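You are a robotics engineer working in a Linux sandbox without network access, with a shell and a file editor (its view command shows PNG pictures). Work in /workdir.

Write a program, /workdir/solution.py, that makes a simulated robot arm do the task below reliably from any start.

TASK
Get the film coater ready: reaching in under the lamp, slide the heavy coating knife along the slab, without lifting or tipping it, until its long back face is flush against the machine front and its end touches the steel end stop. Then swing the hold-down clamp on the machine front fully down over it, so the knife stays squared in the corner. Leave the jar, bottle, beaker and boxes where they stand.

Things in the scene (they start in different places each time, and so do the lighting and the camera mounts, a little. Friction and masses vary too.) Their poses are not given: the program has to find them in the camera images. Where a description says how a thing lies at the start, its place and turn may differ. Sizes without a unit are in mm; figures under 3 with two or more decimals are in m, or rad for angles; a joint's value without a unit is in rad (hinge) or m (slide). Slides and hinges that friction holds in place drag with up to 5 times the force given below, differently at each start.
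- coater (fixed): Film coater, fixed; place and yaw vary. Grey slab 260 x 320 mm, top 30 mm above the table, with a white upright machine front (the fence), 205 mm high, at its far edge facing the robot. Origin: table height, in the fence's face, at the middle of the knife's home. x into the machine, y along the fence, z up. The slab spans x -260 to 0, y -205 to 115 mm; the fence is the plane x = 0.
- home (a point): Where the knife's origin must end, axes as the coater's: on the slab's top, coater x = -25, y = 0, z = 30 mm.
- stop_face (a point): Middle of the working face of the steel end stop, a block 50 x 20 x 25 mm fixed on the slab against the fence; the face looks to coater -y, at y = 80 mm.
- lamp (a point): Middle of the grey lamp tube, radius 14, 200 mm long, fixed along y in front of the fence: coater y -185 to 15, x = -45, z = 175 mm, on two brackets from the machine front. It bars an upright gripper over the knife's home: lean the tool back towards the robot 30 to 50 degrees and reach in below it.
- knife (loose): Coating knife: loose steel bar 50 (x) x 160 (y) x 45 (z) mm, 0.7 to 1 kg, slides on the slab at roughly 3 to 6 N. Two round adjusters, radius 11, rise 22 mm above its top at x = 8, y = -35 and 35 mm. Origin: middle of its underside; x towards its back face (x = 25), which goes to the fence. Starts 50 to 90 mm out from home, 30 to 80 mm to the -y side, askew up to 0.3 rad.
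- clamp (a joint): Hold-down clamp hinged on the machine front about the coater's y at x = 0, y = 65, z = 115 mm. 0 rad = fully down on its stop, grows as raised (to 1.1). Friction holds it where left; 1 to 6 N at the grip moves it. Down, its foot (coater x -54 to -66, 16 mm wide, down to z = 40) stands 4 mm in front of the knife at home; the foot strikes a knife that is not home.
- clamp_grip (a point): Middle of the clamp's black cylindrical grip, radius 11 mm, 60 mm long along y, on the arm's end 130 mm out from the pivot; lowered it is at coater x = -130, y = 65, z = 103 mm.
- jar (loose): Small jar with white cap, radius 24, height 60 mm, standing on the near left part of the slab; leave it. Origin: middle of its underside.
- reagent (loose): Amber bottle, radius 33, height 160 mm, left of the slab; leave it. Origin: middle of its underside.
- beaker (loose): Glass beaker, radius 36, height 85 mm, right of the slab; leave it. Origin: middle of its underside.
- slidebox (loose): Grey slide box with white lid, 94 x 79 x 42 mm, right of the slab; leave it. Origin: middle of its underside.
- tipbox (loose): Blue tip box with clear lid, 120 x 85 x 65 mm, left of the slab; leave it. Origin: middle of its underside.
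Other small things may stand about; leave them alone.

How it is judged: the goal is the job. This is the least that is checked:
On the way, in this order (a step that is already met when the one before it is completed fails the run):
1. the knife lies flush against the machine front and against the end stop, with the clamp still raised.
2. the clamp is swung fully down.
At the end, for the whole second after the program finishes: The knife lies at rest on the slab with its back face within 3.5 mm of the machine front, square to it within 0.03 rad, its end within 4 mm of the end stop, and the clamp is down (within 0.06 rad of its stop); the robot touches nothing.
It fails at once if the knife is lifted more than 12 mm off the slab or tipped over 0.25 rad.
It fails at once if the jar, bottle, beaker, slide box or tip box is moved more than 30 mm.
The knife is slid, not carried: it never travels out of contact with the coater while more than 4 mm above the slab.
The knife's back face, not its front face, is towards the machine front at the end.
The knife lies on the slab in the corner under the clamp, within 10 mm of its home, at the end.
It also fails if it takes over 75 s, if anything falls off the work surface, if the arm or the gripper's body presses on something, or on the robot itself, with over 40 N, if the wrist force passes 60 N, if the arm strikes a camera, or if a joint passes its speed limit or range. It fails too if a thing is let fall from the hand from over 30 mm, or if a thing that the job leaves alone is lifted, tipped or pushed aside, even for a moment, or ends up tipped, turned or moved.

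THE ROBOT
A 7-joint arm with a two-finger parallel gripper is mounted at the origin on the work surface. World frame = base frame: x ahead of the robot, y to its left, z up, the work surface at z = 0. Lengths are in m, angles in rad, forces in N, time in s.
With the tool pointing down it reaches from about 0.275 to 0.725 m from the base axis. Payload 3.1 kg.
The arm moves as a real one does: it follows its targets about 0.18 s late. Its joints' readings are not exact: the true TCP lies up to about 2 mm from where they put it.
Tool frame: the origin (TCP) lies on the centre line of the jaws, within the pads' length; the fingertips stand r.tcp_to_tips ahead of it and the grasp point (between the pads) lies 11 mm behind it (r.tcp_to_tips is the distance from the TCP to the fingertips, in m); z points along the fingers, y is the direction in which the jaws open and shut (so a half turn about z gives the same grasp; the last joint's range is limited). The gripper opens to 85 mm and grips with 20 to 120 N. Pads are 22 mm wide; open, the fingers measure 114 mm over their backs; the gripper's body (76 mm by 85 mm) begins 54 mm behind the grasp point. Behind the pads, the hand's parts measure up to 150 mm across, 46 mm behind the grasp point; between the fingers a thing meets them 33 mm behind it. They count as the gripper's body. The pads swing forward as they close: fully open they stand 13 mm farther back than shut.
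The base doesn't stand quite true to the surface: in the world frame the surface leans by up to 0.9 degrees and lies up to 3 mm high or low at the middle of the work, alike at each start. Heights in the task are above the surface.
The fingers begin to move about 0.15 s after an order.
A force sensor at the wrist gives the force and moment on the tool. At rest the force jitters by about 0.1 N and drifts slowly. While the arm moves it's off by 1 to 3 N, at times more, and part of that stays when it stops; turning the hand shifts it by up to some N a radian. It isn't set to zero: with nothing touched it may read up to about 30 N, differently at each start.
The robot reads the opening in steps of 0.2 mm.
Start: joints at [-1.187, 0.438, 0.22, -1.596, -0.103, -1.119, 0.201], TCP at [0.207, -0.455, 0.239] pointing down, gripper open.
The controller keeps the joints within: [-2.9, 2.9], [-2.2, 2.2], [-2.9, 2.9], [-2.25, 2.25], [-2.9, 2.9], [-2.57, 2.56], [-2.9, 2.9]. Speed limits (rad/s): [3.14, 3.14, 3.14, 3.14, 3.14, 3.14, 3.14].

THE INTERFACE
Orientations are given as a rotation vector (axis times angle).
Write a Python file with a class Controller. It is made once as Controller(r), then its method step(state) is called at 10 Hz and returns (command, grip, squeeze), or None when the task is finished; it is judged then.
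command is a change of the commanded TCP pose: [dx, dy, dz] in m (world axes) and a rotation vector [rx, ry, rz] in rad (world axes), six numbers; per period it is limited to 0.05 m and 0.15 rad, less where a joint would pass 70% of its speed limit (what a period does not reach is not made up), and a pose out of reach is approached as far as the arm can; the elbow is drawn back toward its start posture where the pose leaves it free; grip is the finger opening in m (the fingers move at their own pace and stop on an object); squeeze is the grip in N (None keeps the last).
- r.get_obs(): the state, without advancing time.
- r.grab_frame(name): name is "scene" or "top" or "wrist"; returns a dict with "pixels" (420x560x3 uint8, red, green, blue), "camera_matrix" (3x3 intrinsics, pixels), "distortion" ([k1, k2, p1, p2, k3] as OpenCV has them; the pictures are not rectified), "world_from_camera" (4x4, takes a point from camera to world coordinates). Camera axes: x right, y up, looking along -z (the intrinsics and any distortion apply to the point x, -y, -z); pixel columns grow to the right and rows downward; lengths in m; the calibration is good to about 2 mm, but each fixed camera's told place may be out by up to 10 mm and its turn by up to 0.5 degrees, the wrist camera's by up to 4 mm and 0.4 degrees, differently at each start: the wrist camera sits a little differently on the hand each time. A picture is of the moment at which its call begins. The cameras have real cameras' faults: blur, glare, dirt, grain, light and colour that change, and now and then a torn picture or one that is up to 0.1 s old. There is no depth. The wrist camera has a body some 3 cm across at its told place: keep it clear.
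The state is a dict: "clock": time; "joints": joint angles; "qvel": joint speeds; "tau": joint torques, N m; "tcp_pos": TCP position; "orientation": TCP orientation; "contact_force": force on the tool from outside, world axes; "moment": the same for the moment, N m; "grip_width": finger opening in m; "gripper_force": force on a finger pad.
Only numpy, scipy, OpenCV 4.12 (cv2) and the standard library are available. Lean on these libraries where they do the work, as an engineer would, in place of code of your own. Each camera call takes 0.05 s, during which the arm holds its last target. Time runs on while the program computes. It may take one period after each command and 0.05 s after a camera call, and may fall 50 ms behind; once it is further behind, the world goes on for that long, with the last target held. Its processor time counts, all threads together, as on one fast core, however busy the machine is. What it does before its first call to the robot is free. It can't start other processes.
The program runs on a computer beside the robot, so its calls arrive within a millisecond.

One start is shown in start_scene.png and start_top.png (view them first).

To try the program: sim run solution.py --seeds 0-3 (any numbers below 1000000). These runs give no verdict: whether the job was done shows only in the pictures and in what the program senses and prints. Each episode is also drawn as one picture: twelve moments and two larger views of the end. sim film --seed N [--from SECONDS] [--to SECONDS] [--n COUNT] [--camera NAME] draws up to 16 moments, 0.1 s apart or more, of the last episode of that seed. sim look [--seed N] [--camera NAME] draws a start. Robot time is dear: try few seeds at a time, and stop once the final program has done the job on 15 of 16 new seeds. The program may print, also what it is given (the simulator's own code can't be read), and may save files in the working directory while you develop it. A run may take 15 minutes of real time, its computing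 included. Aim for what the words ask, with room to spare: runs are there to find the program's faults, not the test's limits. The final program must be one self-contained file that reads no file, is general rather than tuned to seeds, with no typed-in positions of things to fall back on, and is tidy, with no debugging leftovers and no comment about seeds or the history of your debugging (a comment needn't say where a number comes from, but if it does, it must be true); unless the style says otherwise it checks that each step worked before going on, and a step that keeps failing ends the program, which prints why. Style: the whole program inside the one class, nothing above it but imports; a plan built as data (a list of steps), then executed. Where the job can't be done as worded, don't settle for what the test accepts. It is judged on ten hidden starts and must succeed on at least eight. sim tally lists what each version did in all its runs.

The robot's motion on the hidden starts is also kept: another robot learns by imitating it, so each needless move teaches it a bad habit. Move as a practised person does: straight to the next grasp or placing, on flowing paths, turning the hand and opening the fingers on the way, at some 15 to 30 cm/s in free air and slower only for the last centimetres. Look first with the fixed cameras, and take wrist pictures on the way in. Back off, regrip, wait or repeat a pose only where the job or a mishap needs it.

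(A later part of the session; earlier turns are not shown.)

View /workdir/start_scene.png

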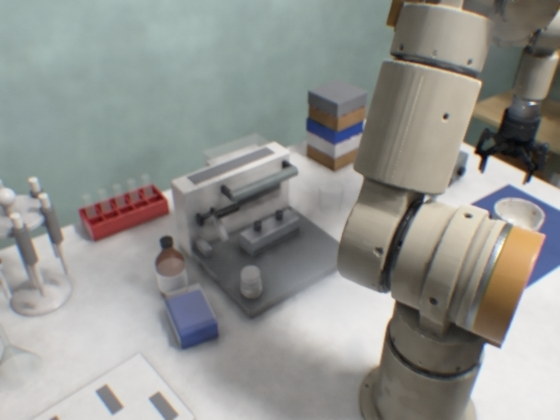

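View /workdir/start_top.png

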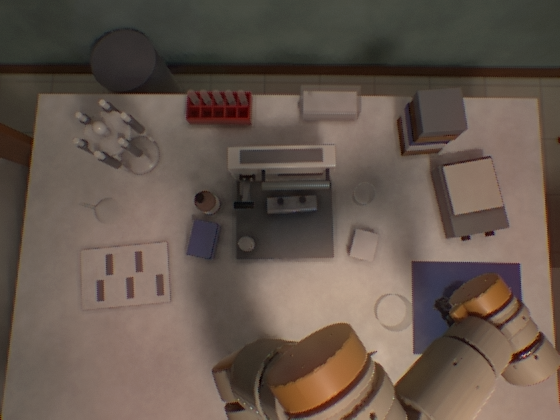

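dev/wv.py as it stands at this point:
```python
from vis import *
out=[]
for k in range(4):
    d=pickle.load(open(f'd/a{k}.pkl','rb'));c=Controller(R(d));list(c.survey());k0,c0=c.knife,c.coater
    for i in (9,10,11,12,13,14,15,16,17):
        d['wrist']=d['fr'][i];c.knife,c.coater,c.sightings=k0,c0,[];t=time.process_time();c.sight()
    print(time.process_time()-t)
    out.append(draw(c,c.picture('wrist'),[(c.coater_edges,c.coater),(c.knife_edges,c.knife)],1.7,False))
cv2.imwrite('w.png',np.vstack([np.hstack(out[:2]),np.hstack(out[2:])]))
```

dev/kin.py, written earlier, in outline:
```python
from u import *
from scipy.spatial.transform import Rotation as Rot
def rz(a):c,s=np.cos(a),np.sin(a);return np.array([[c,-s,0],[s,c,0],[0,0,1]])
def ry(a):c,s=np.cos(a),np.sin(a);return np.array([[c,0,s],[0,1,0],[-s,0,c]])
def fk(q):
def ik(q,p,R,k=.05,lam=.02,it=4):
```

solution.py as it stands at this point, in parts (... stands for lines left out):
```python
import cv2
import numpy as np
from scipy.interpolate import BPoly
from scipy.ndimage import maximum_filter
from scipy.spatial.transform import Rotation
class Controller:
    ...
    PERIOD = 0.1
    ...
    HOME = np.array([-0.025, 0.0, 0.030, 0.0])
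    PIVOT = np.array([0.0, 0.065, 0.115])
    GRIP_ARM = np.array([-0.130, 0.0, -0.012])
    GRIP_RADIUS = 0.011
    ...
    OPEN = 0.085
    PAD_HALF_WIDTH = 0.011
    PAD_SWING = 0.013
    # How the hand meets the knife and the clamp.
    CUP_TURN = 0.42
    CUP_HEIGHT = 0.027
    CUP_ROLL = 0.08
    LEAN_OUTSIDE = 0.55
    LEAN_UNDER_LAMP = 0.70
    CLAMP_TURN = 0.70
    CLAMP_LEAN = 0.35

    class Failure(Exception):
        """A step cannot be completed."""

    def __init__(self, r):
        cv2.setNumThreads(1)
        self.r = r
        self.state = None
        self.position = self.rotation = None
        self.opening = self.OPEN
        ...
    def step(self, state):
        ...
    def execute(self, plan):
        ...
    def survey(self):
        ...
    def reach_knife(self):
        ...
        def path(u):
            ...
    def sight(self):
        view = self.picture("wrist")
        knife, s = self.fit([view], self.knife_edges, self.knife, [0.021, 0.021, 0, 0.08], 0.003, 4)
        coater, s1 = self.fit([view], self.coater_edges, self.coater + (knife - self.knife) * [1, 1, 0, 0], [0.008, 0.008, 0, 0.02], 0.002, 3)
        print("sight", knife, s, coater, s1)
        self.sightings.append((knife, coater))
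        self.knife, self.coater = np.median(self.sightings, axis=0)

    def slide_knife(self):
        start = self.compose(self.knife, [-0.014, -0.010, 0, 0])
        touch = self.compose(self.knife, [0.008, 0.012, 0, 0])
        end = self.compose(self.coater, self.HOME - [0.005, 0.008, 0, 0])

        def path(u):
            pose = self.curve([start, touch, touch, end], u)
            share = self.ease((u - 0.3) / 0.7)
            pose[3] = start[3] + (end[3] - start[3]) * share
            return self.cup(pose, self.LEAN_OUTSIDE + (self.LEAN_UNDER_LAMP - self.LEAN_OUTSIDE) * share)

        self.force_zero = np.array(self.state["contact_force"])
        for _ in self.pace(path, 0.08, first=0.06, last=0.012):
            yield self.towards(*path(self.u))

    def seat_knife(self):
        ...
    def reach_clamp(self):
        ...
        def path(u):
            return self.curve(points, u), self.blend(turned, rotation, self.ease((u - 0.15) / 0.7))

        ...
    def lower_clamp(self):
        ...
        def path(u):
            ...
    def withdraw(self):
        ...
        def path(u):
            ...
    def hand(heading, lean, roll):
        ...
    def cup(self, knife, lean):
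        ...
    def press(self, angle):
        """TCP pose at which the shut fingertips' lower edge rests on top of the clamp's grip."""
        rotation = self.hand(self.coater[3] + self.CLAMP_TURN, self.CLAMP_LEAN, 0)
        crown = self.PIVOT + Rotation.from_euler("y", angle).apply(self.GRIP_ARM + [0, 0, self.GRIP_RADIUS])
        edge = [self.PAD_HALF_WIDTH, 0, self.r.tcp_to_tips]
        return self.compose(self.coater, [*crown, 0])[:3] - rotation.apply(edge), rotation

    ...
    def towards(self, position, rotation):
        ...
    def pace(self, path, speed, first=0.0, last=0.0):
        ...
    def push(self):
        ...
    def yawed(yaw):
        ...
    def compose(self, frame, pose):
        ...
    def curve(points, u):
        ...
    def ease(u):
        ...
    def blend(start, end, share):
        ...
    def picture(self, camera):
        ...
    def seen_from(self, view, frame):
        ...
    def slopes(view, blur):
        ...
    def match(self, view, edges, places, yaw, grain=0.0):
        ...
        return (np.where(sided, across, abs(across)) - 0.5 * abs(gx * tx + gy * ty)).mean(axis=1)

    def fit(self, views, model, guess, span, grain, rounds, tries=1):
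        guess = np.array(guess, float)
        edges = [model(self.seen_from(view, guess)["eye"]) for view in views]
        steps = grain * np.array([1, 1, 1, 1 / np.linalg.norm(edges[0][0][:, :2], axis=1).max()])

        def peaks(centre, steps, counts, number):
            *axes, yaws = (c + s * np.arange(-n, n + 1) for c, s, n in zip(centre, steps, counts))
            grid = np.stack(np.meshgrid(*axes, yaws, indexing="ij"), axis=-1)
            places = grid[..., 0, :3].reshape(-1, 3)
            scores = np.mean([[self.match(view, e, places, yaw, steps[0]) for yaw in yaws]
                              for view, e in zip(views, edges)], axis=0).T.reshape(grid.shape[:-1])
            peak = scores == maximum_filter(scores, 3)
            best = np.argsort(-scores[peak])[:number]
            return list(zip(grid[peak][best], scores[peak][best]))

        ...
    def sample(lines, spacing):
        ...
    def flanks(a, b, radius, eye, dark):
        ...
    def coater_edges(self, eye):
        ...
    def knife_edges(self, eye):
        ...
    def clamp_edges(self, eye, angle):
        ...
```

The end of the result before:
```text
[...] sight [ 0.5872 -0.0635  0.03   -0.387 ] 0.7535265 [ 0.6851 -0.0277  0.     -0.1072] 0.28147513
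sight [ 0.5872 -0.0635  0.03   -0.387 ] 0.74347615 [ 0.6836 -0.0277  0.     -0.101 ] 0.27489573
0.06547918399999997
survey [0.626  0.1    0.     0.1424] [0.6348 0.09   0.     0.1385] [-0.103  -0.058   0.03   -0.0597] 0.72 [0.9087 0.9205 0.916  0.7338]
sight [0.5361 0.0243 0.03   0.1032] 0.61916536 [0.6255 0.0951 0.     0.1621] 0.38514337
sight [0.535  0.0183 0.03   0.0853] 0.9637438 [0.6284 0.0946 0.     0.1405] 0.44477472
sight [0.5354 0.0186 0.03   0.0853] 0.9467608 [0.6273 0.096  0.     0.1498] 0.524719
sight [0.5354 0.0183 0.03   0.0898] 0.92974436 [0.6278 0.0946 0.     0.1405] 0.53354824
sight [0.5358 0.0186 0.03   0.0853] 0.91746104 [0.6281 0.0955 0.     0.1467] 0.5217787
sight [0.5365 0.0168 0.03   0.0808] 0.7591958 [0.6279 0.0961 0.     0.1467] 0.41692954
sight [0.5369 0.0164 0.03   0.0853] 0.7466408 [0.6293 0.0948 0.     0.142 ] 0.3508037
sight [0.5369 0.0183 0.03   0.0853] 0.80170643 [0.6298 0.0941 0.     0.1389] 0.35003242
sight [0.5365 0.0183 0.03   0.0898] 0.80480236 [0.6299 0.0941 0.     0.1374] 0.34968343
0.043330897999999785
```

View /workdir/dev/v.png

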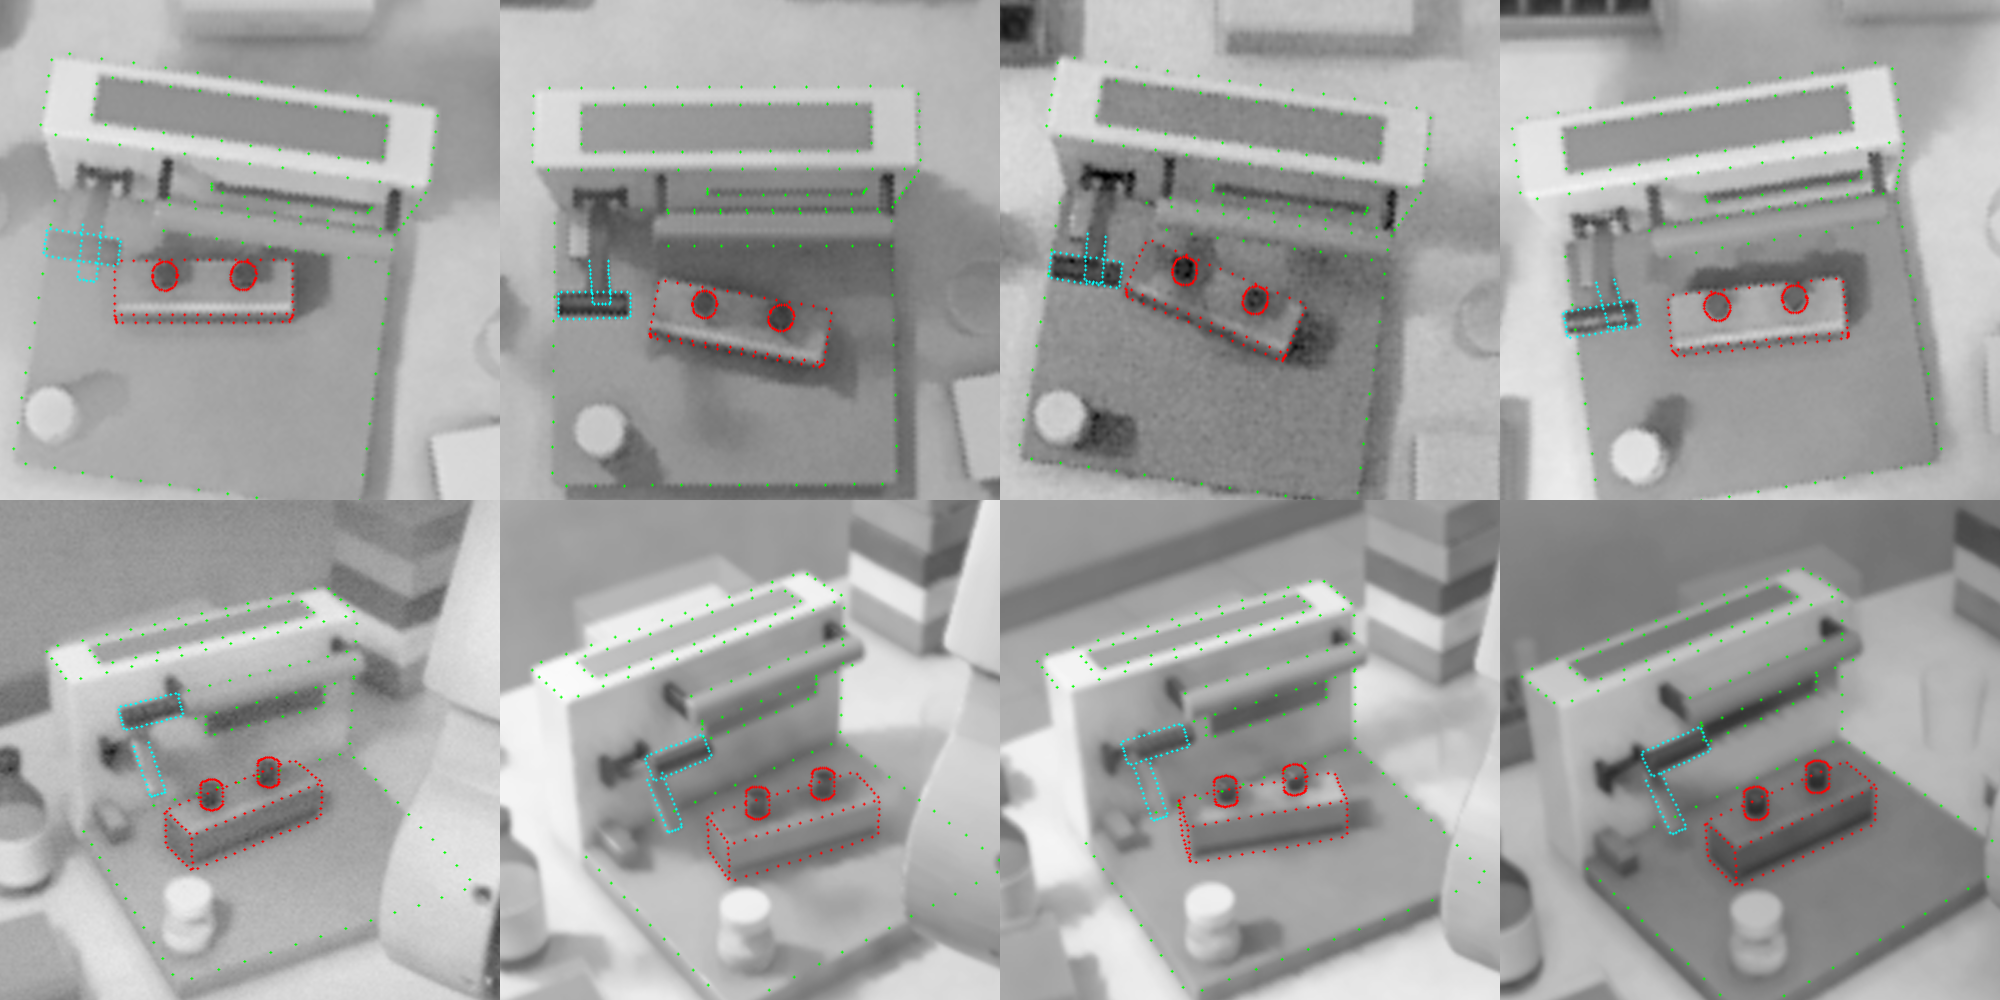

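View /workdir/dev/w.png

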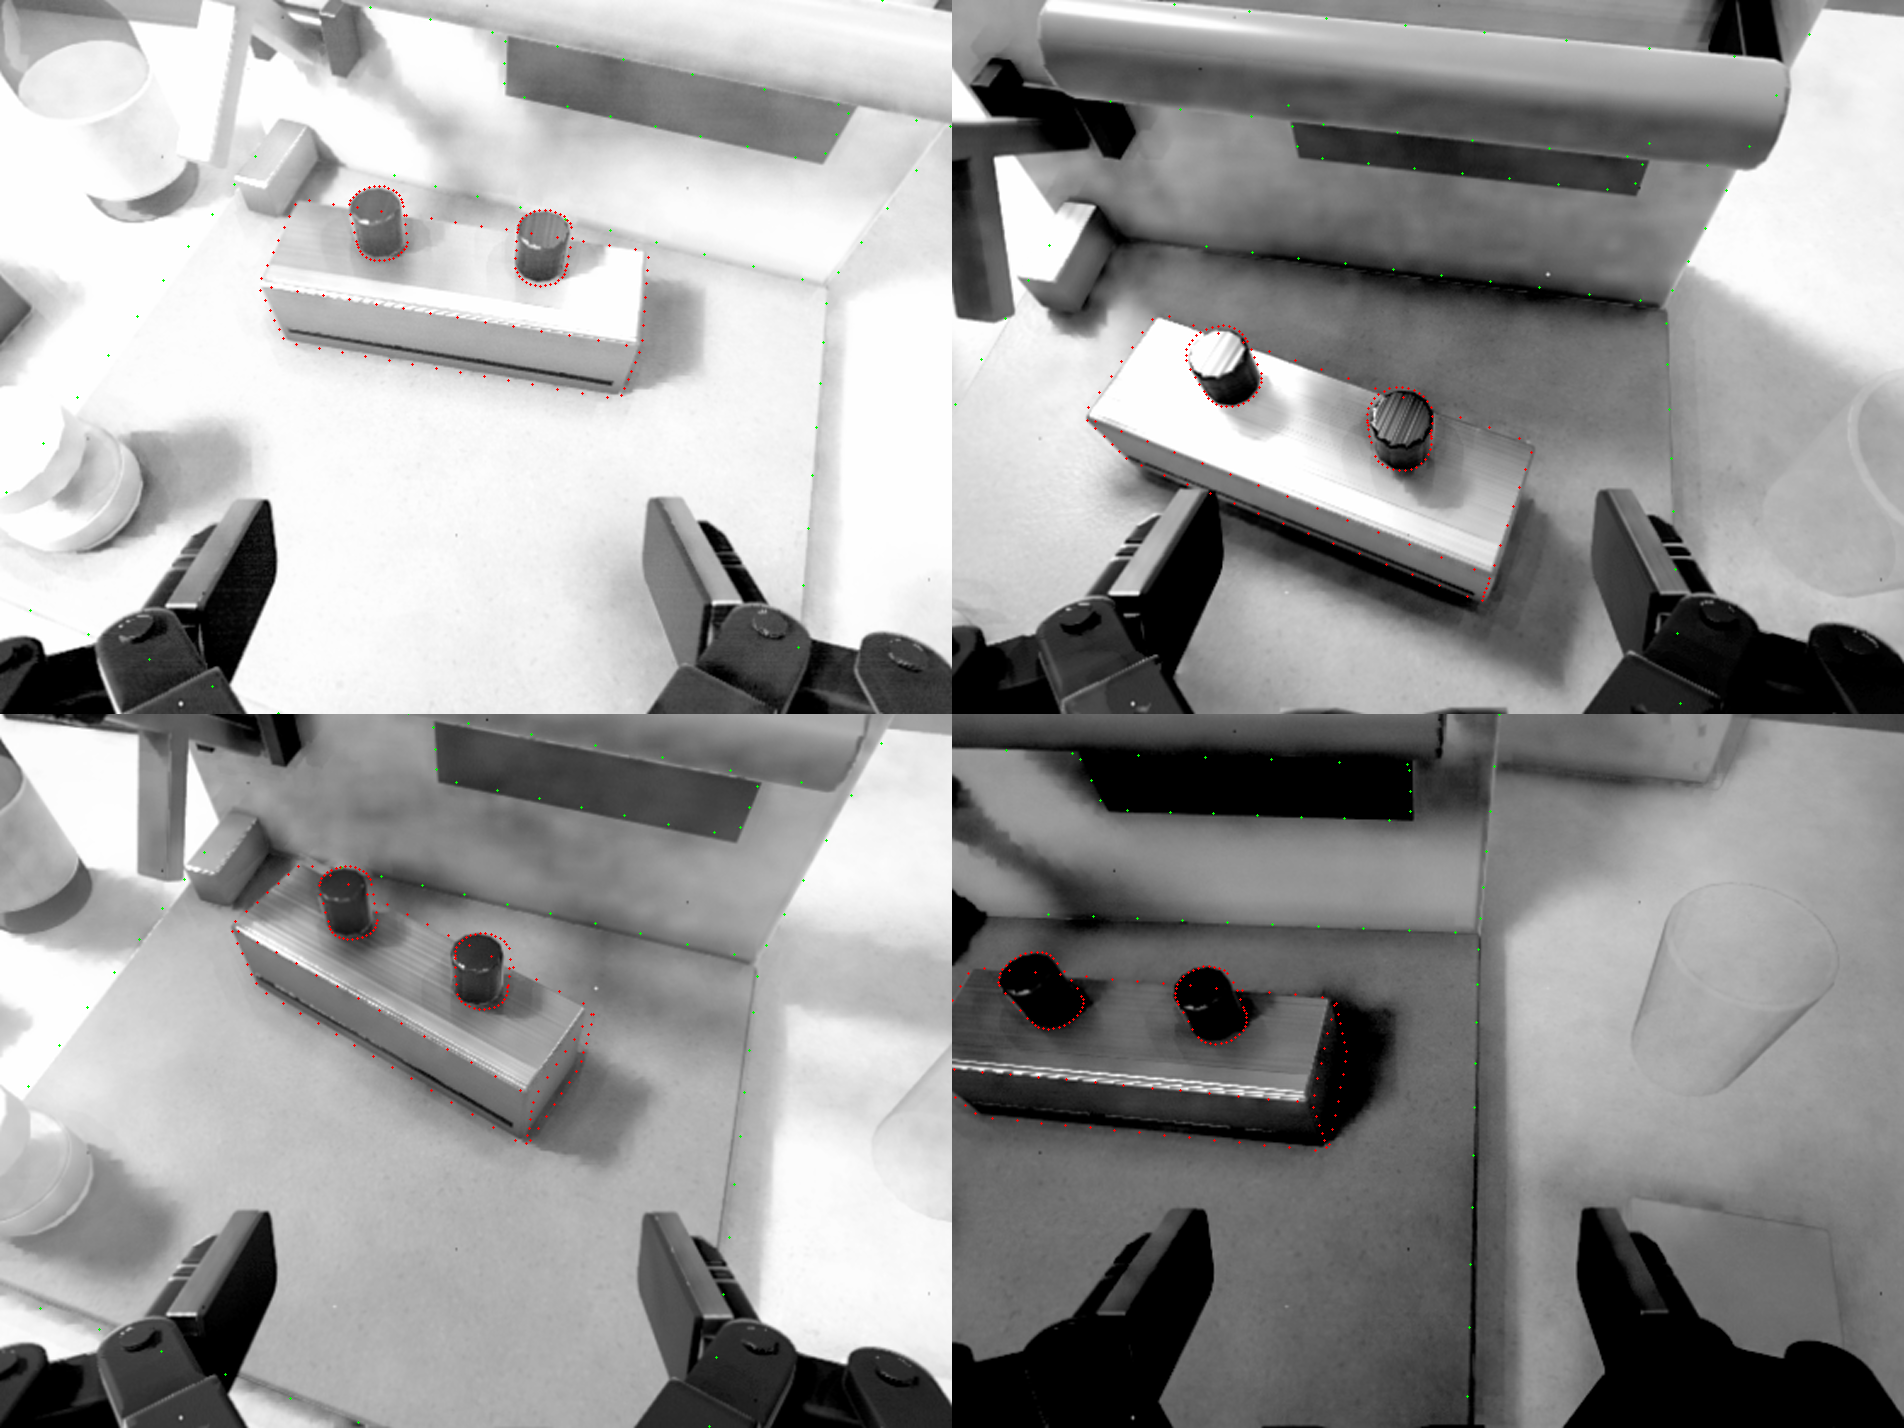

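```bash
cd /workdir; python3 - <<'E'
s=open('solution.py').read()
s=s.replace('''            places = grid[..., 0, :3]''','''            grid[..., :2] += (grid[..., 2:3] - centre[2]) * sight[:2] / sight[2]
            places = grid[..., 0, :3]''')
s=s.replace('''
        def peaks(''','''        sight = views[0]["eye"] - self.compose(guess, [*edges[0][0].mean(axis=0), 0])[:3]

        def peaks(''')
a=s.index("        knife, s = self.fit([view]");b=s.index("    def slide_knife")
s=s[:a]+'''        knife, s = self.fit([view], self.knife_edges, self.knife, [0.021, 0.021, 0, 0.07], 0.003, 1)
        knife, s = self.fit([view], self.knife_edges, knife, [0.002, 0.002, 0.006, 0.025], 0.0012, 2)
        print("sight", knife, s)
        self.sightings.append(knife)
        knife = np.median(self.sightings, axis=0)
        self.coater = self.coater + (knife - self.knife) * [1, 1, 1, 0]
        self.knife = knife

'''+s[b:]
open('solution.py','w').write(s)
E
cd dev; OMP_NUM_THREADS=1 python3 wv.py
cat > emu.py <<'E'
import sys;sys.path.insert(0,'..')
from kin import *
from solution import Controller
import itertools
from multiprocessing import Pool
def box(x,y,z,n=7): return np.array(list(itertools.product(np.linspace(*x,n),np.linspace(*y,n),np.linspace(*z,n))))
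def cyl(r,z):
    a,zz=np.meshgrid(np.linspace(0,6.28,24),np.arange(z[0],z[1]+1,8));return np.c_[r*np.cos(a).ravel(),r*np.sin(a).ravel(),zz.ravel()]
def hand(w):
    t=8-13*w/85;h=w/2
    f=np.vstack([box((-11,11),(h,h+7.5),(t-37,t),4),box((-8,8),(h,h+14.5),(t-37,t-12),3)])
    k=np.vstack([box((-19,19),(h,h+22),(t-55,t-36),4),box((-19,19),(0,64+11*w/85),(-90,-52),5)])
    m=lambda a:np.vstack([a,a*[1,-1,1]])
    return dict(fing=m(f),knuck=m(k),body=np.vstack([cyl(43,(-160,-65)),cyl(50,(-330,-170))]),cam=box((68,102),(-11,23),(-152,-118),3))
H={85:hand(85),0:hand(0)}
def dbox(P,lo,hi):
    d=np.maximum(np.array(lo)-P,P-np.array(hi));return np.linalg.norm(np.maximum(d,0),axis=1)+np.minimum(d.max(1),0)
def dcyl(P,c,ax,r,h):
    Q=P-c;d=np.c_[np.linalg.norm(np.delete(Q,ax,1),axis=1)-r,abs(Q[:,ax])-h];return np.linalg.norm(np.maximum(d,0),axis=1)+np.minimum(d.max(1),0)
def case(g):
    cx,cy,cw,kx,ky,kw,th=g
    class C(Controller):
        def survey(s):
            s.coater=np.array([cx,cy,0,cw]);s.knife=s.compose(s.coater,[-.025-kx,-ky,.03,kw]);s.clamp_angle=th;yield from ()
        def sight(s,*a):s.sightings=[s.knife]*3
        def picture(s,n):pass
        def seat_knife(s):
            yield s.towards(*s.cup(s.compose(s.coater,s.HOME),s.LEAN_UNDER_LAMP))
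        def check_knife(s): yield from ()
        def check_clamp(s): yield from ()
        def push(s): return np.array([0,0,-30.])*(s.phase.startswith('lower') and s.position[2]<.1185)
    for k,v in OV.items(): setattr(C,k,v)
    class R: tcp_to_tips=.008
    c=C(R);q=Q0.copy();res={};t=0;shut=0
    def up(k,v):res[k]=min(res.get(k,1e9),v)
    while True:
        p,M,_,_=fk(q);o=c.step(dict(clock=t,tcp_pos=p,orientation=Rot.from_matrix(M).as_rotvec(),contact_force=np.zeros(3),grip_width=0))
        if o is None:break
        t+=.1;ph=c.phase;M=c.rotation.as_matrix();qn=ik(q,c.position,M,k=.2,it=8)
        up((ph,'-dq*100'),-abs(qn-q).max()*100);q=qn;up((ph,'lim*100'),(LIM-abs(q)).min()*100);up((ph,'-err'),-np.linalg.norm(fk(q)[0]-c.position)*1e3);up((ph,'-q6*100'),-q[5]*100)
        shut+=o[1]<.01
        for n,P in H[0 if shut>5 else 85].items():
            W=P/1e3@M.T+c.position;P=(W-[cx,cy,0])@rz(cw)*1e3
            ob=dict(lamp=dcyl(P,[-45,-85,175],1,14,100),fence=dbox(P,[0,-205,0],[70,115,205]),slab=P[:,2]-30,jar=dcyl(P,[-218,78,60],2,36,30),bottle=dcyl(P,[-90,190,80],2,45,80),right=dbox(P,[-300,-400,0],[0,-240,85]))
            if 'knife' in ph or ph.startswith('reach'):
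                Q=(P-[0,65,115])@ry(th);ob['clamp']=np.minimum.reduce([dcyl(Q,[-130,0,-12],1,11,30),dbox(Q,[-66,-8,-75],[-54,8,0]),dbox(Q,[-130,-8,-15],[0,8,6])])
            if ph.startswith('reach'):
                k=c.knife if 'knife' in ph else c.compose(c.coater,c.HOME);Q=(W-k[:3])@rz(k[3])*1e3
                ob['knife']=np.minimum.reduce([dbox(Q,[-25,-80,0],[25,80,45]),dcyl(Q,[8,-35,56],2,11,11),dcyl(Q,[8,35,56],2,11,11)])
            for m,d in ob.items():up((ph,n+'-'+m),d.min())
    up(('all','-t'),-t);return res
G=[g+((.6,.85,1.1)[i%3],) for i,g in enumerate(itertools.product((.605,.70),(-.07,.10),(-.16,.16),(.05,.09),(.03,.08),(-.3,.3)))]+[(.65,0,0,.07,.05,0,.8),(.62,.05,0,.07,.05,0,.8),(.66,.1,-.15,.07,.05,0,.8)]
OV=eval('dict(%s)'%','.join(sys.argv[1:]))
with Pool(4) as P:r=P.map(case,G)
for k in r[0]:
    v=np.array([x[k] for x in r])
    if v.min()<22:print(k,round(v.min(),1),'p20',round(np.percentile(v,20),1),'med',round(np.median(v),1),G[v.argmin()])
E
time OMP_NUM_THREADS=1 python3 emu.py
```

```text
survey [ 0.682  -0.064   0.     -0.1579] [ 0.6633 -0.0703  0.     -0.1501] [-0.082  -0.036   0.03    0.1551] 0.9 [0.8806 0.7959 0.9159 0.6664]
sight [ 0.5872 -0.0843  0.0216  0.0226] 0.9410516
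sight [ 0.5868 -0.0852  0.0228  0.0226] 1.0444478
sight [ 0.5865 -0.0859  0.024   0.0154] 1.1246113
sight [ 0.5865 -0.086   0.024   0.0154] 1.1608585
sight [ 0.5865 -0.086   0.024   0.0154] 1.159365
sight [ 0.5862 -0.0862  0.0252  0.0154] 1.1438472
sight [ 0.5864 -0.0863  0.0258  0.0154] 1.1326809
sight [ 0.5863 -0.0863  0.0258  0.0154] 1.1298387
sight [ 0.5859 -0.0864  0.0264  0.0154] 1.1254086
0.026763775999999906
survey [ 0.616  -0.013   0.      0.0279] [ 0.621  -0.0018  0.      0.0279] [-0.112 -0.06   0.03  -0.179] 0.66 [0.8304 0.8008 0.8478 0.7142]
sight [ 0.5054 -0.062   0.024  -0.1726] 0.5267949
sight [ 0.5022 -0.0656  0.0276 -0.1797] 0.73532075
sight [ 0.504  -0.0639  0.0276 -0.1654] 0.81261015
sight [ 0.5034 -0.0652  0.0252 -0.1726] 0.8512266
sight [ 0.5045 -0.0664  0.0252 -0.1726] 0.8324348
sight [ 0.5032 -0.0654  0.0264 -0.1726] 0.792156
sight [ 0.5027 -0.0659  0.0288 -0.1726] 0.76778513
sight [ 0.5026 -0.0656  0.0276 -0.1726] 0.7664163
sight [ 0.5025 -0.0661  0.0294 -0.1726] 0.75499856
0.028182673999999963
survey [ 0.698 -0.028  0.    -0.13 ] [ 0.6718 -0.0093  0.     -0.1339] [-0.09   -0.047   0.03   -0.2506] 0.7000000000000001 [0.8338 0.8628 0.9063 0.656 ]
sight [ 0.5912 -0.0602  0.0216 -0.3825] 0.89955604
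sight [ 0.5924 -0.0597  0.0216 -0.3825] 0.9056116
sight [ 0.5929 -0.0602  0.0216 -0.3825] 0.9308905
sight [ 0.5935 -0.0598  0.0216 -0.3825] 0.9311952
sight [ 0.5935 -0.0597  0.0216 -0.3825] 0.95693034
sight [ 0.5931 -0.0598  0.0222 -0.3825] 0.9296261
sight [ 0.5927 -0.0598  0.0228 -0.3825] 0.9233787
sight [ 0.5928 -0.06    0.0234 -0.3825] 0.9220997
sight [ 0.5928 -0.06    0.0234 -0.3825] 0.9406128
0.03169426600000014
survey [0.626  0.1    0.     0.1424] [0.6348 0.09   0.     0.1385] [-0.103  -0.058   0.03   -0.0597] 0.72 [0.9087 0.9205 0.916  0.7338]
sight [0.5413 0.0265 0.0216 0.1166] 0.6617334
sight [0.5397 0.0231 0.0228 0.0951] 1.059442
sight [0.5397 0.0228 0.0228 0.0951] 1.0939102
sight [0.5397 0.0226 0.0228 0.0951] 1.129791
sight [0.5399 0.0225 0.0234 0.088 ] 1.0812465
sight [0.5415 0.0225 0.0216 0.088 ] 1.0633863
sight [0.541  0.0225 0.0222 0.088 ] 1.0319664
sight [0.5402 0.0224 0.0246 0.0951] 0.9919093
sight [0.5395 0.0225 0.0246 0.0951] 0.985808
0.030265234000000252
('reach to the knife', '-dq*100') -50.5 p20 -17.8 med -10.7 (0.605, 0.1, -0.16, 0.09, 0.03, -0.3, 1.1)
('reach to the knife', 'lim*100') 0.0 p20 12.7 med 37.0 (0.605, -0.07, -0.16, 0.09, 0.03, -0.3, 0.85)
('reach to the knife', '-err') -72.1 p20 -0.0 med -0.0 (0.605, 0.1, -0.16, 0.09, 0.08, -0.3, 0.85)
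('reach to the knife', '-q6*100') -40.4 p20 18.9 med 38.7 (0.7, 0.1, -0.16, 0.09, 0.03, -0.3, 0.85)
('reach to the knife', 'fing-slab') 11.5 p20 11.5 med 11.5 (0.65, 0, 0, 0.07, 0.05, 0, 0.8)
('reach to the knife', 'fing-right') 21.8 p20 22.2 med 55.4 (0.7, 0.1, -0.16, 0.05, 0.08, 0.3, 0.6)
('reach to the knife', 'fing-knife') 9.9 p20 9.9 med 9.9 (0.7, -0.07, -0.16, 0.09, 0.08, -0.3, 1.1)
('reach to the knife', 'knuck-lamp') 14.3 p20 42.4 med 73.4 (0.605, -0.07, -0.16, 0.05, 0.03, 0.3, 0.85)
('reach to the knife', 'knuck-right') 2.1 p20 2.4 med 36.1 (0.7, 0.1, -0.16, 0.09, 0.08, 0.3, 0.85)
('reach to the knife', 'knuck-knife') 21.9 p20 21.9 med 21.9 (0.605, -0.07, -0.16, 0.05, 0.08, -0.3, 1.1)
('reach to the knife', 'cam-right') 8.3 p20 8.3 med 56.5 (0.605, -0.07, 0.16, 0.05, 0.08, 0.3, 1.1)
('slide the knife', '-dq*100') -56.5 p20 -14.2 med -7.3 (0.605, 0.1, -0.16, 0.05, 0.03, 0.3, 1.1)
('slide the knife', 'lim*100') 0.0 p20 19.2 med 29.4 (0.605, 0.1, -0.16, 0.09, 0.08, -0.3, 0.85)
('slide the knife', '-err') -6.6 p20 -0.0 med -0.0 (0.605, 0.1, -0.16, 0.09, 0.08, -0.3, 0.85)
('slide the knife', '-q6*100') -38.5 p20 17.6 med 27.6 (0.7, 0.1, -0.16, 0.09, 0.03, -0.3, 0.85)
('slide the knife', 'fing-fence') 17.3 p20 17.3 med 17.3 (0.65, 0, 0, 0.07, 0.05, 0, 0.8)
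('slide the knife', 'fing-slab') 8.9 p20 8.9 med 8.9 (0.605, -0.07, 0.16, 0.05, 0.03, -0.3, 1.1)
('slide the knife', 'knuck-right') 14.4 p20 14.5 med 47.8 (0.7, 0.1, -0.16, 0.05, 0.08, 0.3, 0.6)
('slide the knife', 'body-lamp') 18.1 p20 18.1 med 18.1 (0.605, -0.07, -0.16, 0.05, 0.03, -0.3, 0.6)
('slide the knife', 'cam-right') 8.3 p20 8.3 med 67.1 (0.605, -0.07, -0.16, 0.09, 0.08, 0.3, 0.85)
('seat the knife', '-dq*100') -4.0 p20 -2.4 med -2.0 (0.7, 0.1, -0.16, 0.05, 0.03, -0.3, 0.6)
('seat the knife', '-err') -0.0 p20 -0.0 med -0.0 (0.605, -0.07, -0.16, 0.05, 0.03, 0.3, 0.85)
('seat the knife', '-q6*100') -24.0 p20 26.4 med 33.7 (0.7, 0.1, -0.16, 0.05, 0.08, 0.3, 0.6)
('seat the knife', 'fing-fence') 12.3 p20 12.3 med 12.3 (0.66, 0.1, -0.15, 0.07, 0.05, 0, 0.8)
('seat the knife', 'fing-slab') 8.9 p20 8.9 med 8.9 (0.605, -0.07, 0.16, 0.05, 0.03, -0.3, 1.1)
('seat the knife', 'knuck-fence') 21.0 p20 21.0 med 21.0 (0.65, 0, 0, 0.07, 0.05, 0, 0.8)
('seat the knife', 'body-lamp') 14.2 p20 14.2 med 14.2 (0.605, -0.07, -0.16, 0.05, 0.03, -0.3, 0.6)
('reach to the clamp', '-dq*100') -84.3 p20 -53.2 med -18.9 (0.605, 0.1, -0.16, 0.05, 0.03, 0.3, 1.1)
('reach to the clamp', 'lim*100') 0.0 p20 10.6 med 20.2 (0.605, 0.1, -0.16, 0.05, 0.08, -0.3, 0.6)
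('reach to the clamp', '-err') -10.4 p20 -0.0 med -0.0 (0.605, 0.1, -0.16, 0.09, 0.03, 0.3, 0.6)
('reach to the clamp', '-q6*100') -29.4 p20 12.4 med 29.3 (0.7, 0.1, -0.16, 0.05, 0.08, 0.3, 0.6)
('reach to the clamp', 'fing-lamp') 21.9 p20 21.9 med 31.8 (0.7, -0.07, 0.16, 0.05, 0.03, 0.3, 1.1)
('reach to the clamp', 'fing-fence') 16.4 p20 16.4 med 16.5 (0.65, 0, 0, 0.07, 0.05, 0, 0.8)
('reach to the clamp', 'fing-slab') 11.0 p20 11.0 med 11.0 (0.65, 0, 0, 0.07, 0.05, 0, 0.8)
('reach to the clamp', 'fing-clamp') 4.5 p20 4.5 med 5.5 (0.605, -0.07, -0.16, 0.05, 0.08, -0.3, 1.1)
('reach to the clamp', 'fing-knife') 1.9 p20 1.9 med 1.9 (0.65, 0, 0, 0.07, 0.05, 0, 0.8)
('reach to the clamp', 'knuck-knife') 15.5 p20 15.5 med 15.5 (0.66, 0.1, -0.15, 0.07, 0.05, 0, 0.8)
('reach to the clamp', 'body-lamp') 16.1 p20 16.1 med 16.2 (0.65, 0, 0, 0.07, 0.05, 0, 0.8)
('lower the clamp', '-dq*100') -4.1 p20 -3.8 med -3.2 (0.605, 0.1, -0.16, 0.09, 0.03, 0.3, 0.6)
('lower the clamp', 'lim*100') 6.4 p20 13.4 med 36.1 (0.605, 0.1, -0.16, 0.05, 0.03, 0.3, 1.1)
('lower the clamp', '-err') -0.0 p20 -0.0 med -0.0 (0.605, 0.1, -0.16, 0.09, 0.03, 0.3, 0.6)
('withdraw', '-dq*100') -2.4 p20 -2.3 med -2.1 (0.605, -0.07, 0.16, 0.05, 0.03, 0.3, 0.6)
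('withdraw', '-err') -0.0 p20 -0.0 med -0.0 (0.605, 0.1, 0.16, 0.05, 0.08, -0.3, 1.1)
('all', '-t') -11.0 p20 -10.4 med -10.0 (0.7, -0.07, -0.16, 0.09, 0.08, -0.3, 1.1)

real	0m10.624s
user	0m36.270s
sys	0m0.128s
```

```bash
cd /workdir; python3 - <<'E'
s=open('solution.py').read()
s=s.replace("    CLAMP_LEAN = 0.35\n","    CLAMP_LEAN = 0.35\n    CLAMP_ROLL = 0.0\n    T0 = 0.15\n    T1 = 0.7\n")
s=s.replace("self.CLAMP_LEAN, 0)","self.CLAMP_LEAN, self.CLAMP_ROLL)").replace("(u - 0.15) / 0.7","(u - self.T0) / self.T1")
open('solution.py','w').write(s)
E
cd dev; export OMP_NUM_THREADS=1; for o in "LEAN_OUTSIDE=.3" "LEAN_OUTSIDE=.4 CUP_ROLL=.14 CUP_TURN=.46 T0=0 T1=.6" "LEAN_OUTSIDE=.68 LEAN_UNDER_LAMP=.68 CUP_ROLL=.14 CUP_TURN=.46 T0=0 T1=.6 CLAMP_ROLL=.2" "LEAN_OUTSIDE=.3 LEAN_UNDER_LAMP=.68 CUP_ROLL=.14 CUP_TURN=.46 T0=0 T1=.5 CLAMP_ROLL=.3 CLAMP_TURN=.55"; do echo == $o; python3 emu.py $o | grep -E "dq|lim|err|q6|lamp'\)" | grep -vE "withdraw"; done
```

```text
== LEAN_OUTSIDE=.3
('reach to the knife', '-dq*100') -16.1 p20 -13.4 med -12.7 (0.605, 0.1, -0.16, 0.09, 0.03, -0.3, 1.1)
('reach to the knife', 'lim*100') 0.0 p20 26.6 med 49.2 (0.605, 0.1, -0.16, 0.09, 0.03, -0.3, 1.1)
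('reach to the knife', '-err') -14.8 p20 -0.0 med -0.0 (0.605, 0.1, -0.16, 0.09, 0.03, -0.3, 1.1)
('reach to the knife', 'fing-lamp') 20.7 p20 41.4 med 79.3 (0.605, 0.1, -0.16, 0.05, 0.03, 0.3, 1.1)
('reach to the knife', 'knuck-lamp') -3.0 p20 24.1 med 54.0 (0.605, -0.07, 0.16, 0.05, 0.03, 0.3, 0.6)
('reach to the knife', 'body-lamp') 7.5 p20 7.5 med 50.9 (0.605, -0.07, -0.16, 0.05, 0.03, 0.3, 0.85)
('slide the knife', '-dq*100') -71.4 p20 -29.7 med -14.6 (0.605, 0.1, -0.16, 0.05, 0.03, 0.3, 1.1)
('slide the knife', 'lim*100') 0.0 p20 23.8 med 31.1 (0.605, 0.1, -0.16, 0.05, 0.03, -0.3, 0.85)
('slide the knife', '-err') -128.5 p20 -0.0 med -0.0 (0.605, 0.1, -0.16, 0.09, 0.08, -0.3, 0.85)
('slide the knife', '-q6*100') -56.7 p20 -17.9 med 26.2 (0.605, 0.1, -0.16, 0.05, 0.03, 0.3, 1.1)
('slide the knife', 'body-lamp') -3.1 p20 -3.1 med 18.1 (0.605, 0.1, 0.16, 0.05, 0.03, 0.3, 0.85)
('seat the knife', '-dq*100') -3.8 p20 -2.9 med -2.3 (0.605, 0.1, -0.16, 0.05, 0.03, 0.3, 1.1)
('seat the knife', 'lim*100') 0.0 p20 31.8 med 34.0 (0.605, 0.1, -0.16, 0.05, 0.03, -0.3, 0.85)
('seat the knife', '-err') -57.1 p20 -0.0 med -0.0 (0.605, 0.1, -0.16, 0.05, 0.03, 0.3, 1.1)
('seat the knife', '-q6*100') -55.1 p20 -13.9 med 29.2 (0.605, 0.1, -0.16, 0.05, 0.03, 0.3, 1.1)
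('seat the knife', 'body-lamp') 14.2 p20 14.2 med 14.2 (0.605, -0.07, -0.16, 0.05, 0.03, -0.3, 0.6)
('reach to the clamp', '-dq*100') -104.2 p20 -53.2 med -18.8 (0.605, 0.1, -0.16, 0.09, 0.03, -0.3, 1.1)
('reach to the clamp', 'lim*100') 0.0 p20 10.5 med 20.0 (0.605, 0.1, -0.16, 0.05, 0.03, -0.3, 0.85)
('reach to the clamp', '-err') -513.7 p20 -0.0 med -0.0 (0.605, 0.1, -0.16, 0.05, 0.03, -0.3, 0.85)
('reach to the clamp', '-q6*100') -55.1 p20 -20.8 med 28.1 (0.605, 0.1, -0.16, 0.05, 0.03, 0.3, 1.1)
('reach to the clamp', 'fing-lamp') 21.9 p20 21.9 med 31.8 (0.7, -0.07, 0.16, 0.05, 0.03, 0.3, 1.1)
('reach to the clamp', 'fing-clamp') 4.5 p20 4.5 med 5.5 (0.605, -0.07, -0.16, 0.05, 0.08, -0.3, 1.1)
('reach to the clamp', 'body-lamp') 16.1 p20 16.1 med 16.2 (0.65, 0, 0, 0.07, 0.05, 0, 0.8)
('lower the clamp', '-dq*100') -4.7 p20 -3.8 med -3.2 (0.605, 0.1, -0.16, 0.05, 0.08, -0.3, 0.6)
('lower the clamp', 'lim*100') 0.8 p20 13.1 med 36.1 (0.605, 0.1, -0.16, 0.05, 0.03, 0.3, 1.1)
('lower the clamp', '-err') -0.0 p20 -0.0 med -0.0 (0.605, 0.1, -0.16, 0.05, 0.08, -0.3, 0.6)
== LEAN_OUTSIDE=.4 CUP_ROLL=.14 CUP_TURN=.46 T0=0 T1=.6
('reach to the knife', '-dq*100') -24.3 p20 -12.2 med -11.8 (0.605, 0.1, -0.16, 0.09, 0.03, -0.3, 1.1)
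('reach to the knife', 'lim*100') 0.0 p20 27.2 med 50.1 (0.605, 0.1, -0.16, 0.09, 0.03, -0.3, 1.1)
('reach to the knife', '-err') -45.5 p20 -0.0 med -0.0 (0.605, 0.1, -0.16, 0.09, 0.03, -0.3, 1.1)
('reach to the knife', '-q6*100') -16.8 p20 37.1 med 57.8 (0.605, 0.1, -0.16, 0.09, 0.03, -0.3, 1.1)
('reach to the knife', 'fing-lamp') 19.7 p20 44.4 med 79.9 (0.605, -0.07, -0.16, 0.05, 0.03, 0.3, 0.85)
('reach to the knife', 'knuck-lamp') 3.9 p20 31.0 med 59.3 (0.7, -0.07, 0.16, 0.05, 0.03, 0.3, 1.1)
('reach to the knife', 'body-lamp') 9.4 p20 9.4 med 56.0 (0.605, -0.07, -0.16, 0.05, 0.03, 0.3, 0.85)
('slide the knife', '-dq*100') -57.5 p20 -18.7 med -11.1 (0.605, 0.1, -0.16, 0.05, 0.03, 0.3, 1.1)
('slide the knife', 'lim*100') 0.7 p20 31.3 med 40.7 (0.605, 0.1, -0.16, 0.09, 0.03, -0.3, 1.1)
('slide the knife', '-err') -1.0 p20 -0.0 med -0.0 (0.605, 0.1, -0.16, 0.09, 0.03, -0.3, 1.1)
('slide the knife', '-q6*100') -15.4 p20 12.9 med 36.8 (0.7, 0.1, -0.16, 0.09, 0.03, -0.3, 0.85)
('slide the knife', 'body-lamp') -1.9 p20 -1.4 med 14.3 (0.7, -0.07, -0.16, 0.05, 0.03, 0.3, 0.6)
('seat the knife', '-dq*100') -9.1 p20 -2.2 med -1.9 (0.7, 0.1, -0.16, 0.05, 0.08, -0.3, 1.1)
('seat the knife', '-err') -0.0 p20 -0.0 med -0.0 (0.7, 0.1, -0.16, 0.05, 0.08, -0.3, 1.1)
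('seat the knife', '-q6*100') 0.6 p20 35.2 med 38.2 (0.7, 0.1, -0.16, 0.09, 0.03, -0.3, 0.85)
('seat the knife', 'body-lamp') 10.2 p20 10.2 med 10.2 (0.66, 0.1, -0.15, 0.07, 0.05, 0, 0.8)
('reach to the clamp', '-dq*100') -62.2 p20 -22.2 med -13.6 (0.605, 0.1, -0.16, 0.05, 0.03, 0.3, 1.1)
('reach to the clamp', 'lim*100') 6.9 p20 12.5 med 33.0 (0.7, 0.1, -0.16, 0.09, 0.03, 0.3, 1.1)
('reach to the clamp', '-err') -0.0 p20 -0.0 med -0.0 (0.7, 0.1, -0.16, 0.05, 0.08, 0.3, 0.6)
('reach to the clamp', '-q6*100') -1.1 p20 18.0 med 37.1 (0.7, 0.1, -0.16, 0.09, 0.03, -0.3, 0.85)
('reach to the clamp', 'fing-lamp') 15.5 p20 15.5 med 24.8 (0.605, -0.07, 0.16, 0.05, 0.03, -0.3, 1.1)
('reach to the clamp', 'fing-clamp') 4.5 p20 4.5 med 5.5 (0.605, 0.1, -0.16, 0.05, 0.03, 0.3, 1.1)
('reach to the clamp', 'knuck-lamp') 13.0 p20 13.0 med 16.8 (0.7, -0.07, 0.16, 0.05, 0.03, 0.3, 1.1)
('reach to the clamp', 'body-lamp') 12.4 p20 12.4 med 12.4 (0.65, 0, 0, 0.07, 0.05, 0, 0.8)
('lower the clamp', '-dq*100') -3.9 p20 -3.7 med -3.2 (0.605, 0.1, -0.16, 0.05, 0.03, 0.3, 1.1)
('lower the clamp', 'lim*100') 6.8 p20 14.0 med 36.2 (0.7, 0.1, -0.16, 0.09, 0.03, 0.3, 1.1)
('lower the clamp', '-err') -0.0 p20 -0.0 med -0.0 (0.605, 0.1, -0.16, 0.05, 0.03, 0.3, 1.1)
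== LEAN_OUTSIDE=.68 LEAN_UNDER_LAMP=.68 CUP_ROLL=.14 CUP_TURN=.46 T0=0 T1=.6 CLAMP_ROLL=.2
('reach to the knife', '-dq*100') -42.8 p20 -21.9 med -10.3 (0.7, 0.1, -0.16, 0.05, 0.08, -0.3, 1.1)
('reach to the knife', 'lim*100') 0.0 p20 7.8 med 36.2 (0.605, -0.07, -0.16, 0.09, 0.03, -0.3, 0.85)
('reach to the knife', '-err') -121.9 p20 -0.0 med -0.0 (0.605, 0.1, -0.16, 0.09, 0.03, -0.3, 1.1)
('reach to the knife', '-q6*100') 18.2 p20 38.0 med 48.7 (0.7, 0.1, -0.16, 0.05, 0.03, -0.3, 0.6)
('reach to the knife', 'fing-lamp') 21.8 p20 50.7 med 81.2 (0.605, -0.07, -0.16, 0.05, 0.03, 0.3, 0.85)
('reach to the knife', 'knuck-lamp') 17.0 p20 46.5 med 78.1 (0.605, -0.07, -0.16, 0.05, 0.03, 0.3, 0.85)
('slide the knife', '-dq*100') -33.3 p20 -13.3 med -7.9 (0.605, 0.1, -0.16, 0.05, 0.03, 0.3, 1.1)
('slide the knife', 'lim*100') 0.0 p20 16.7 med 36.7 (0.605, 0.1, -0.16, 0.05, 0.03, -0.3, 0.85)
('slide the knife', '-err') -52.7 p20 -0.0 med -0.0 (0.605, 0.1, -0.16, 0.09, 0.03, -0.3, 1.1)
('slide the knife', '-q6*100') 9.5 p20 25.8 med 39.1 (0.7, 0.1, -0.16, 0.05, 0.03, 0.3, 0.85)
('slide the knife', 'body-lamp') 12.1 p20 12.1 med 12.1 (0.66, 0.1, -0.15, 0.07, 0.05, 0, 0.8)
('seat the knife', '-dq*100') -5.8 p20 -2.2 med -1.9 (0.7, 0.1, -0.16, 0.09, 0.03, -0.3, 0.85)
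('seat the knife', '-err') -0.0 p20 -0.0 med -0.0 (0.605, -0.07, -0.16, 0.05, 0.03, -0.3, 0.6)
('seat the knife', '-q6*100') 12.1 p20 36.2 med 40.1 (0.7, 0.1, -0.16, 0.05, 0.03, 0.3, 0.85)
('seat the knife', 'body-lamp') 8.0 p20 8.0 med 8.0 (0.66, 0.1, -0.15, 0.07, 0.05, 0, 0.8)
('reach to the clamp', '-dq*100') -47.9 p20 -17.2 med -12.1 (0.605, 0.1, -0.16, 0.05, 0.08, 0.3, 0.85)
('reach to the clamp', 'lim*100') 10.9 p20 18.7 med 36.9 (0.7, 0.1, -0.16, 0.09, 0.03, 0.3, 1.1)
('reach to the clamp', '-err') -0.0 p20 -0.0 med -0.0 (0.605, 0.1, -0.16, 0.05, 0.03, 0.3, 1.1)
('reach to the clamp', '-q6*100') 11.8 p20 25.7 med 38.7 (0.7, 0.1, -0.16, 0.05, 0.03, 0.3, 0.85)
('reach to the clamp', 'fing-lamp') 11.6 p20 11.6 med 23.4 (0.7, 0.1, 0.16, 0.05, 0.03, -0.3, 1.1)
('reach to the clamp', 'fing-clamp') 5.7 p20 5.7 med 6.9 (0.605, 0.1, 0.16, 0.05, 0.08, -0.3, 1.1)
('reach to the clamp', 'knuck-lamp') 7.2 p20 7.2 med 13.1 (0.7, -0.07, 0.16, 0.05, 0.03, 0.3, 1.1)
('reach to the clamp', 'body-lamp') 10.1 p20 10.1 med 10.2 (0.66, 0.1, -0.15, 0.07, 0.05, 0, 0.8)
('lower the clamp', '-dq*100') -4.3 p20 -3.4 med -2.9 (0.7, 0.1, 0.16, 0.05, 0.03, -0.3, 1.1)
('lower the clamp', 'lim*100') 11.5 p20 19.7 med 44.9 (0.7, 0.1, -0.16, 0.09, 0.03, 0.3, 1.1)
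('lower the clamp', '-err') -0.0 p20 -0.0 med -0.0 (0.605, 0.1, -0.16, 0.09, 0.03, 0.3, 0.6)
('lower the clamp', 'knuck-lamp') 16.0 p20 16.0 med 16.0 (0.605, -0.07, 0.16, 0.05, 0.08, -0.3, 0.85)
== LEAN_OUTSIDE=.3 LEAN_UNDER_LAMP=.68 CUP_ROLL=.14 CUP_TURN=.46 T0=0 T1=.5 CLAMP_ROLL=.3 CLAMP_TURN=.55
('reach to the knife', '-dq*100') -14.1 p20 -13.2 med -12.7 (0.605, 0.1, -0.16, 0.05, 0.03, -0.3, 0.85)
('reach to the knife', 'lim*100') 0.2 p20 31.7 med 51.8 (0.605, 0.1, -0.16, 0.09, 0.03, -0.3, 1.1)
('reach to the knife', '-err') -0.0 p20 -0.0 med -0.0 (0.605, 0.1, -0.16, 0.09, 0.03, -0.3, 1.1)
('reach to the knife', 'fing-lamp') 17.4 p20 41.0 med 76.5 (0.605, -0.07, -0.16, 0.05, 0.03, 0.3, 0.85)
('reach to the knife', 'knuck-lamp') -1.3 p20 22.7 med 52.1 (0.7, -0.07, -0.16, 0.05, 0.03, 0.3, 0.6)
('reach to the knife', 'body-lamp') 0.4 p20 0.4 med 46.7 (0.605, -0.07, -0.16, 0.05, 0.03, 0.3, 0.85)
('slide the knife', '-dq*100') -71.4 p20 -17.0 med -12.2 (0.605, 0.1, -0.16, 0.05, 0.03, -0.3, 0.85)
('slide the knife', 'lim*100') 15.2 p20 32.3 med 45.1 (0.605, 0.1, -0.16, 0.09, 0.08, -0.3, 0.85)
('slide the knife', '-err') -0.6 p20 -0.0 med -0.0 (0.605, 0.1, -0.16, 0.09, 0.03, -0.3, 1.1)
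('slide the knife', '-q6*100') 6.2 p20 12.7 med 37.8 (0.7, 0.1, -0.16, 0.09, 0.03, -0.3, 0.85)
('slide the knife', 'body-lamp') -10.4 p20 -10.4 med 12.1 (0.7, -0.07, 0.16, 0.05, 0.03, 0.3, 1.1)
('seat the knife', '-dq*100') -5.2 p20 -2.2 med -2.0 (0.7, 0.1, -0.16, 0.09, 0.08, -0.3, 0.6)
('seat the knife', '-err') -0.0 p20 -0.0 med -0.0 (0.7, 0.1, -0.16, 0.05, 0.03, 0.3, 0.85)
('seat the knife', '-q6*100') 10.1 p20 35.6 med 39.6 (0.7, 0.1, -0.16, 0.05, 0.03, 0.3, 0.85)
('seat the knife', 'body-lamp') 8.0 p20 8.0 med 8.0 (0.66, 0.1, -0.15, 0.07, 0.05, 0, 0.8)
('reach to the clamp', '-dq*100') -55.2 p20 -19.8 med -15.0 (0.605, 0.1, -0.16, 0.05, 0.03, 0.3, 1.1)
('reach to the clamp', 'lim*100') 1.2 p20 11.0 med 35.6 (0.7, 0.1, -0.16, 0.09, 0.03, 0.3, 1.1)
('reach to the clamp', '-err') -0.0 p20 -0.0 med -0.0 (0.7, 0.1, -0.16, 0.05, 0.08, -0.3, 1.1)
('reach to the clamp', '-q6*100') 10.3 p20 24.5 med 37.2 (0.7, 0.1, -0.16, 0.05, 0.03, 0.3, 0.85)
('reach to the clamp', 'fing-lamp') 14.9 p20 14.9 med 27.7 (0.7, -0.07, 0.16, 0.05, 0.03, 0.3, 1.1)
('reach to the clamp', 'fing-clamp') 6.9 p20 6.9 med 7.9 (0.605, -0.07, -0.16, 0.05, 0.08, -0.3, 1.1)
('reach to the clamp', 'knuck-lamp') 8.8 p20 8.8 med 15.5 (0.605, -0.07, -0.16, 0.05, 0.08, -0.3, 1.1)
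('reach to the clamp', 'body-lamp') 10.1 p20 10.1 med 10.1 (0.66, 0.1, -0.15, 0.07, 0.05, 0, 0.8)
('lower the clamp', '-dq*100') -4.2 p20 -3.4 med -3.0 (0.7, 0.1, 0.16, 0.09, 0.08, -0.3, 1.1)
('lower the clamp', 'lim*100') 2.0 p20 12.6 med 40.6 (0.7, 0.1, -0.16, 0.09, 0.03, 0.3, 1.1)
('lower the clamp', '-err') -0.0 p20 -0.0 med -0.0 (0.605, 0.1, -0.16, 0.09, 0.03, 0.3, 0.6)
('lower the clamp', 'knuck-lamp') 21.1 p20 21.1 med 21.1 (0.605, -0.07, 0.16, 0.05, 0.08, -0.3, 0.85)
```

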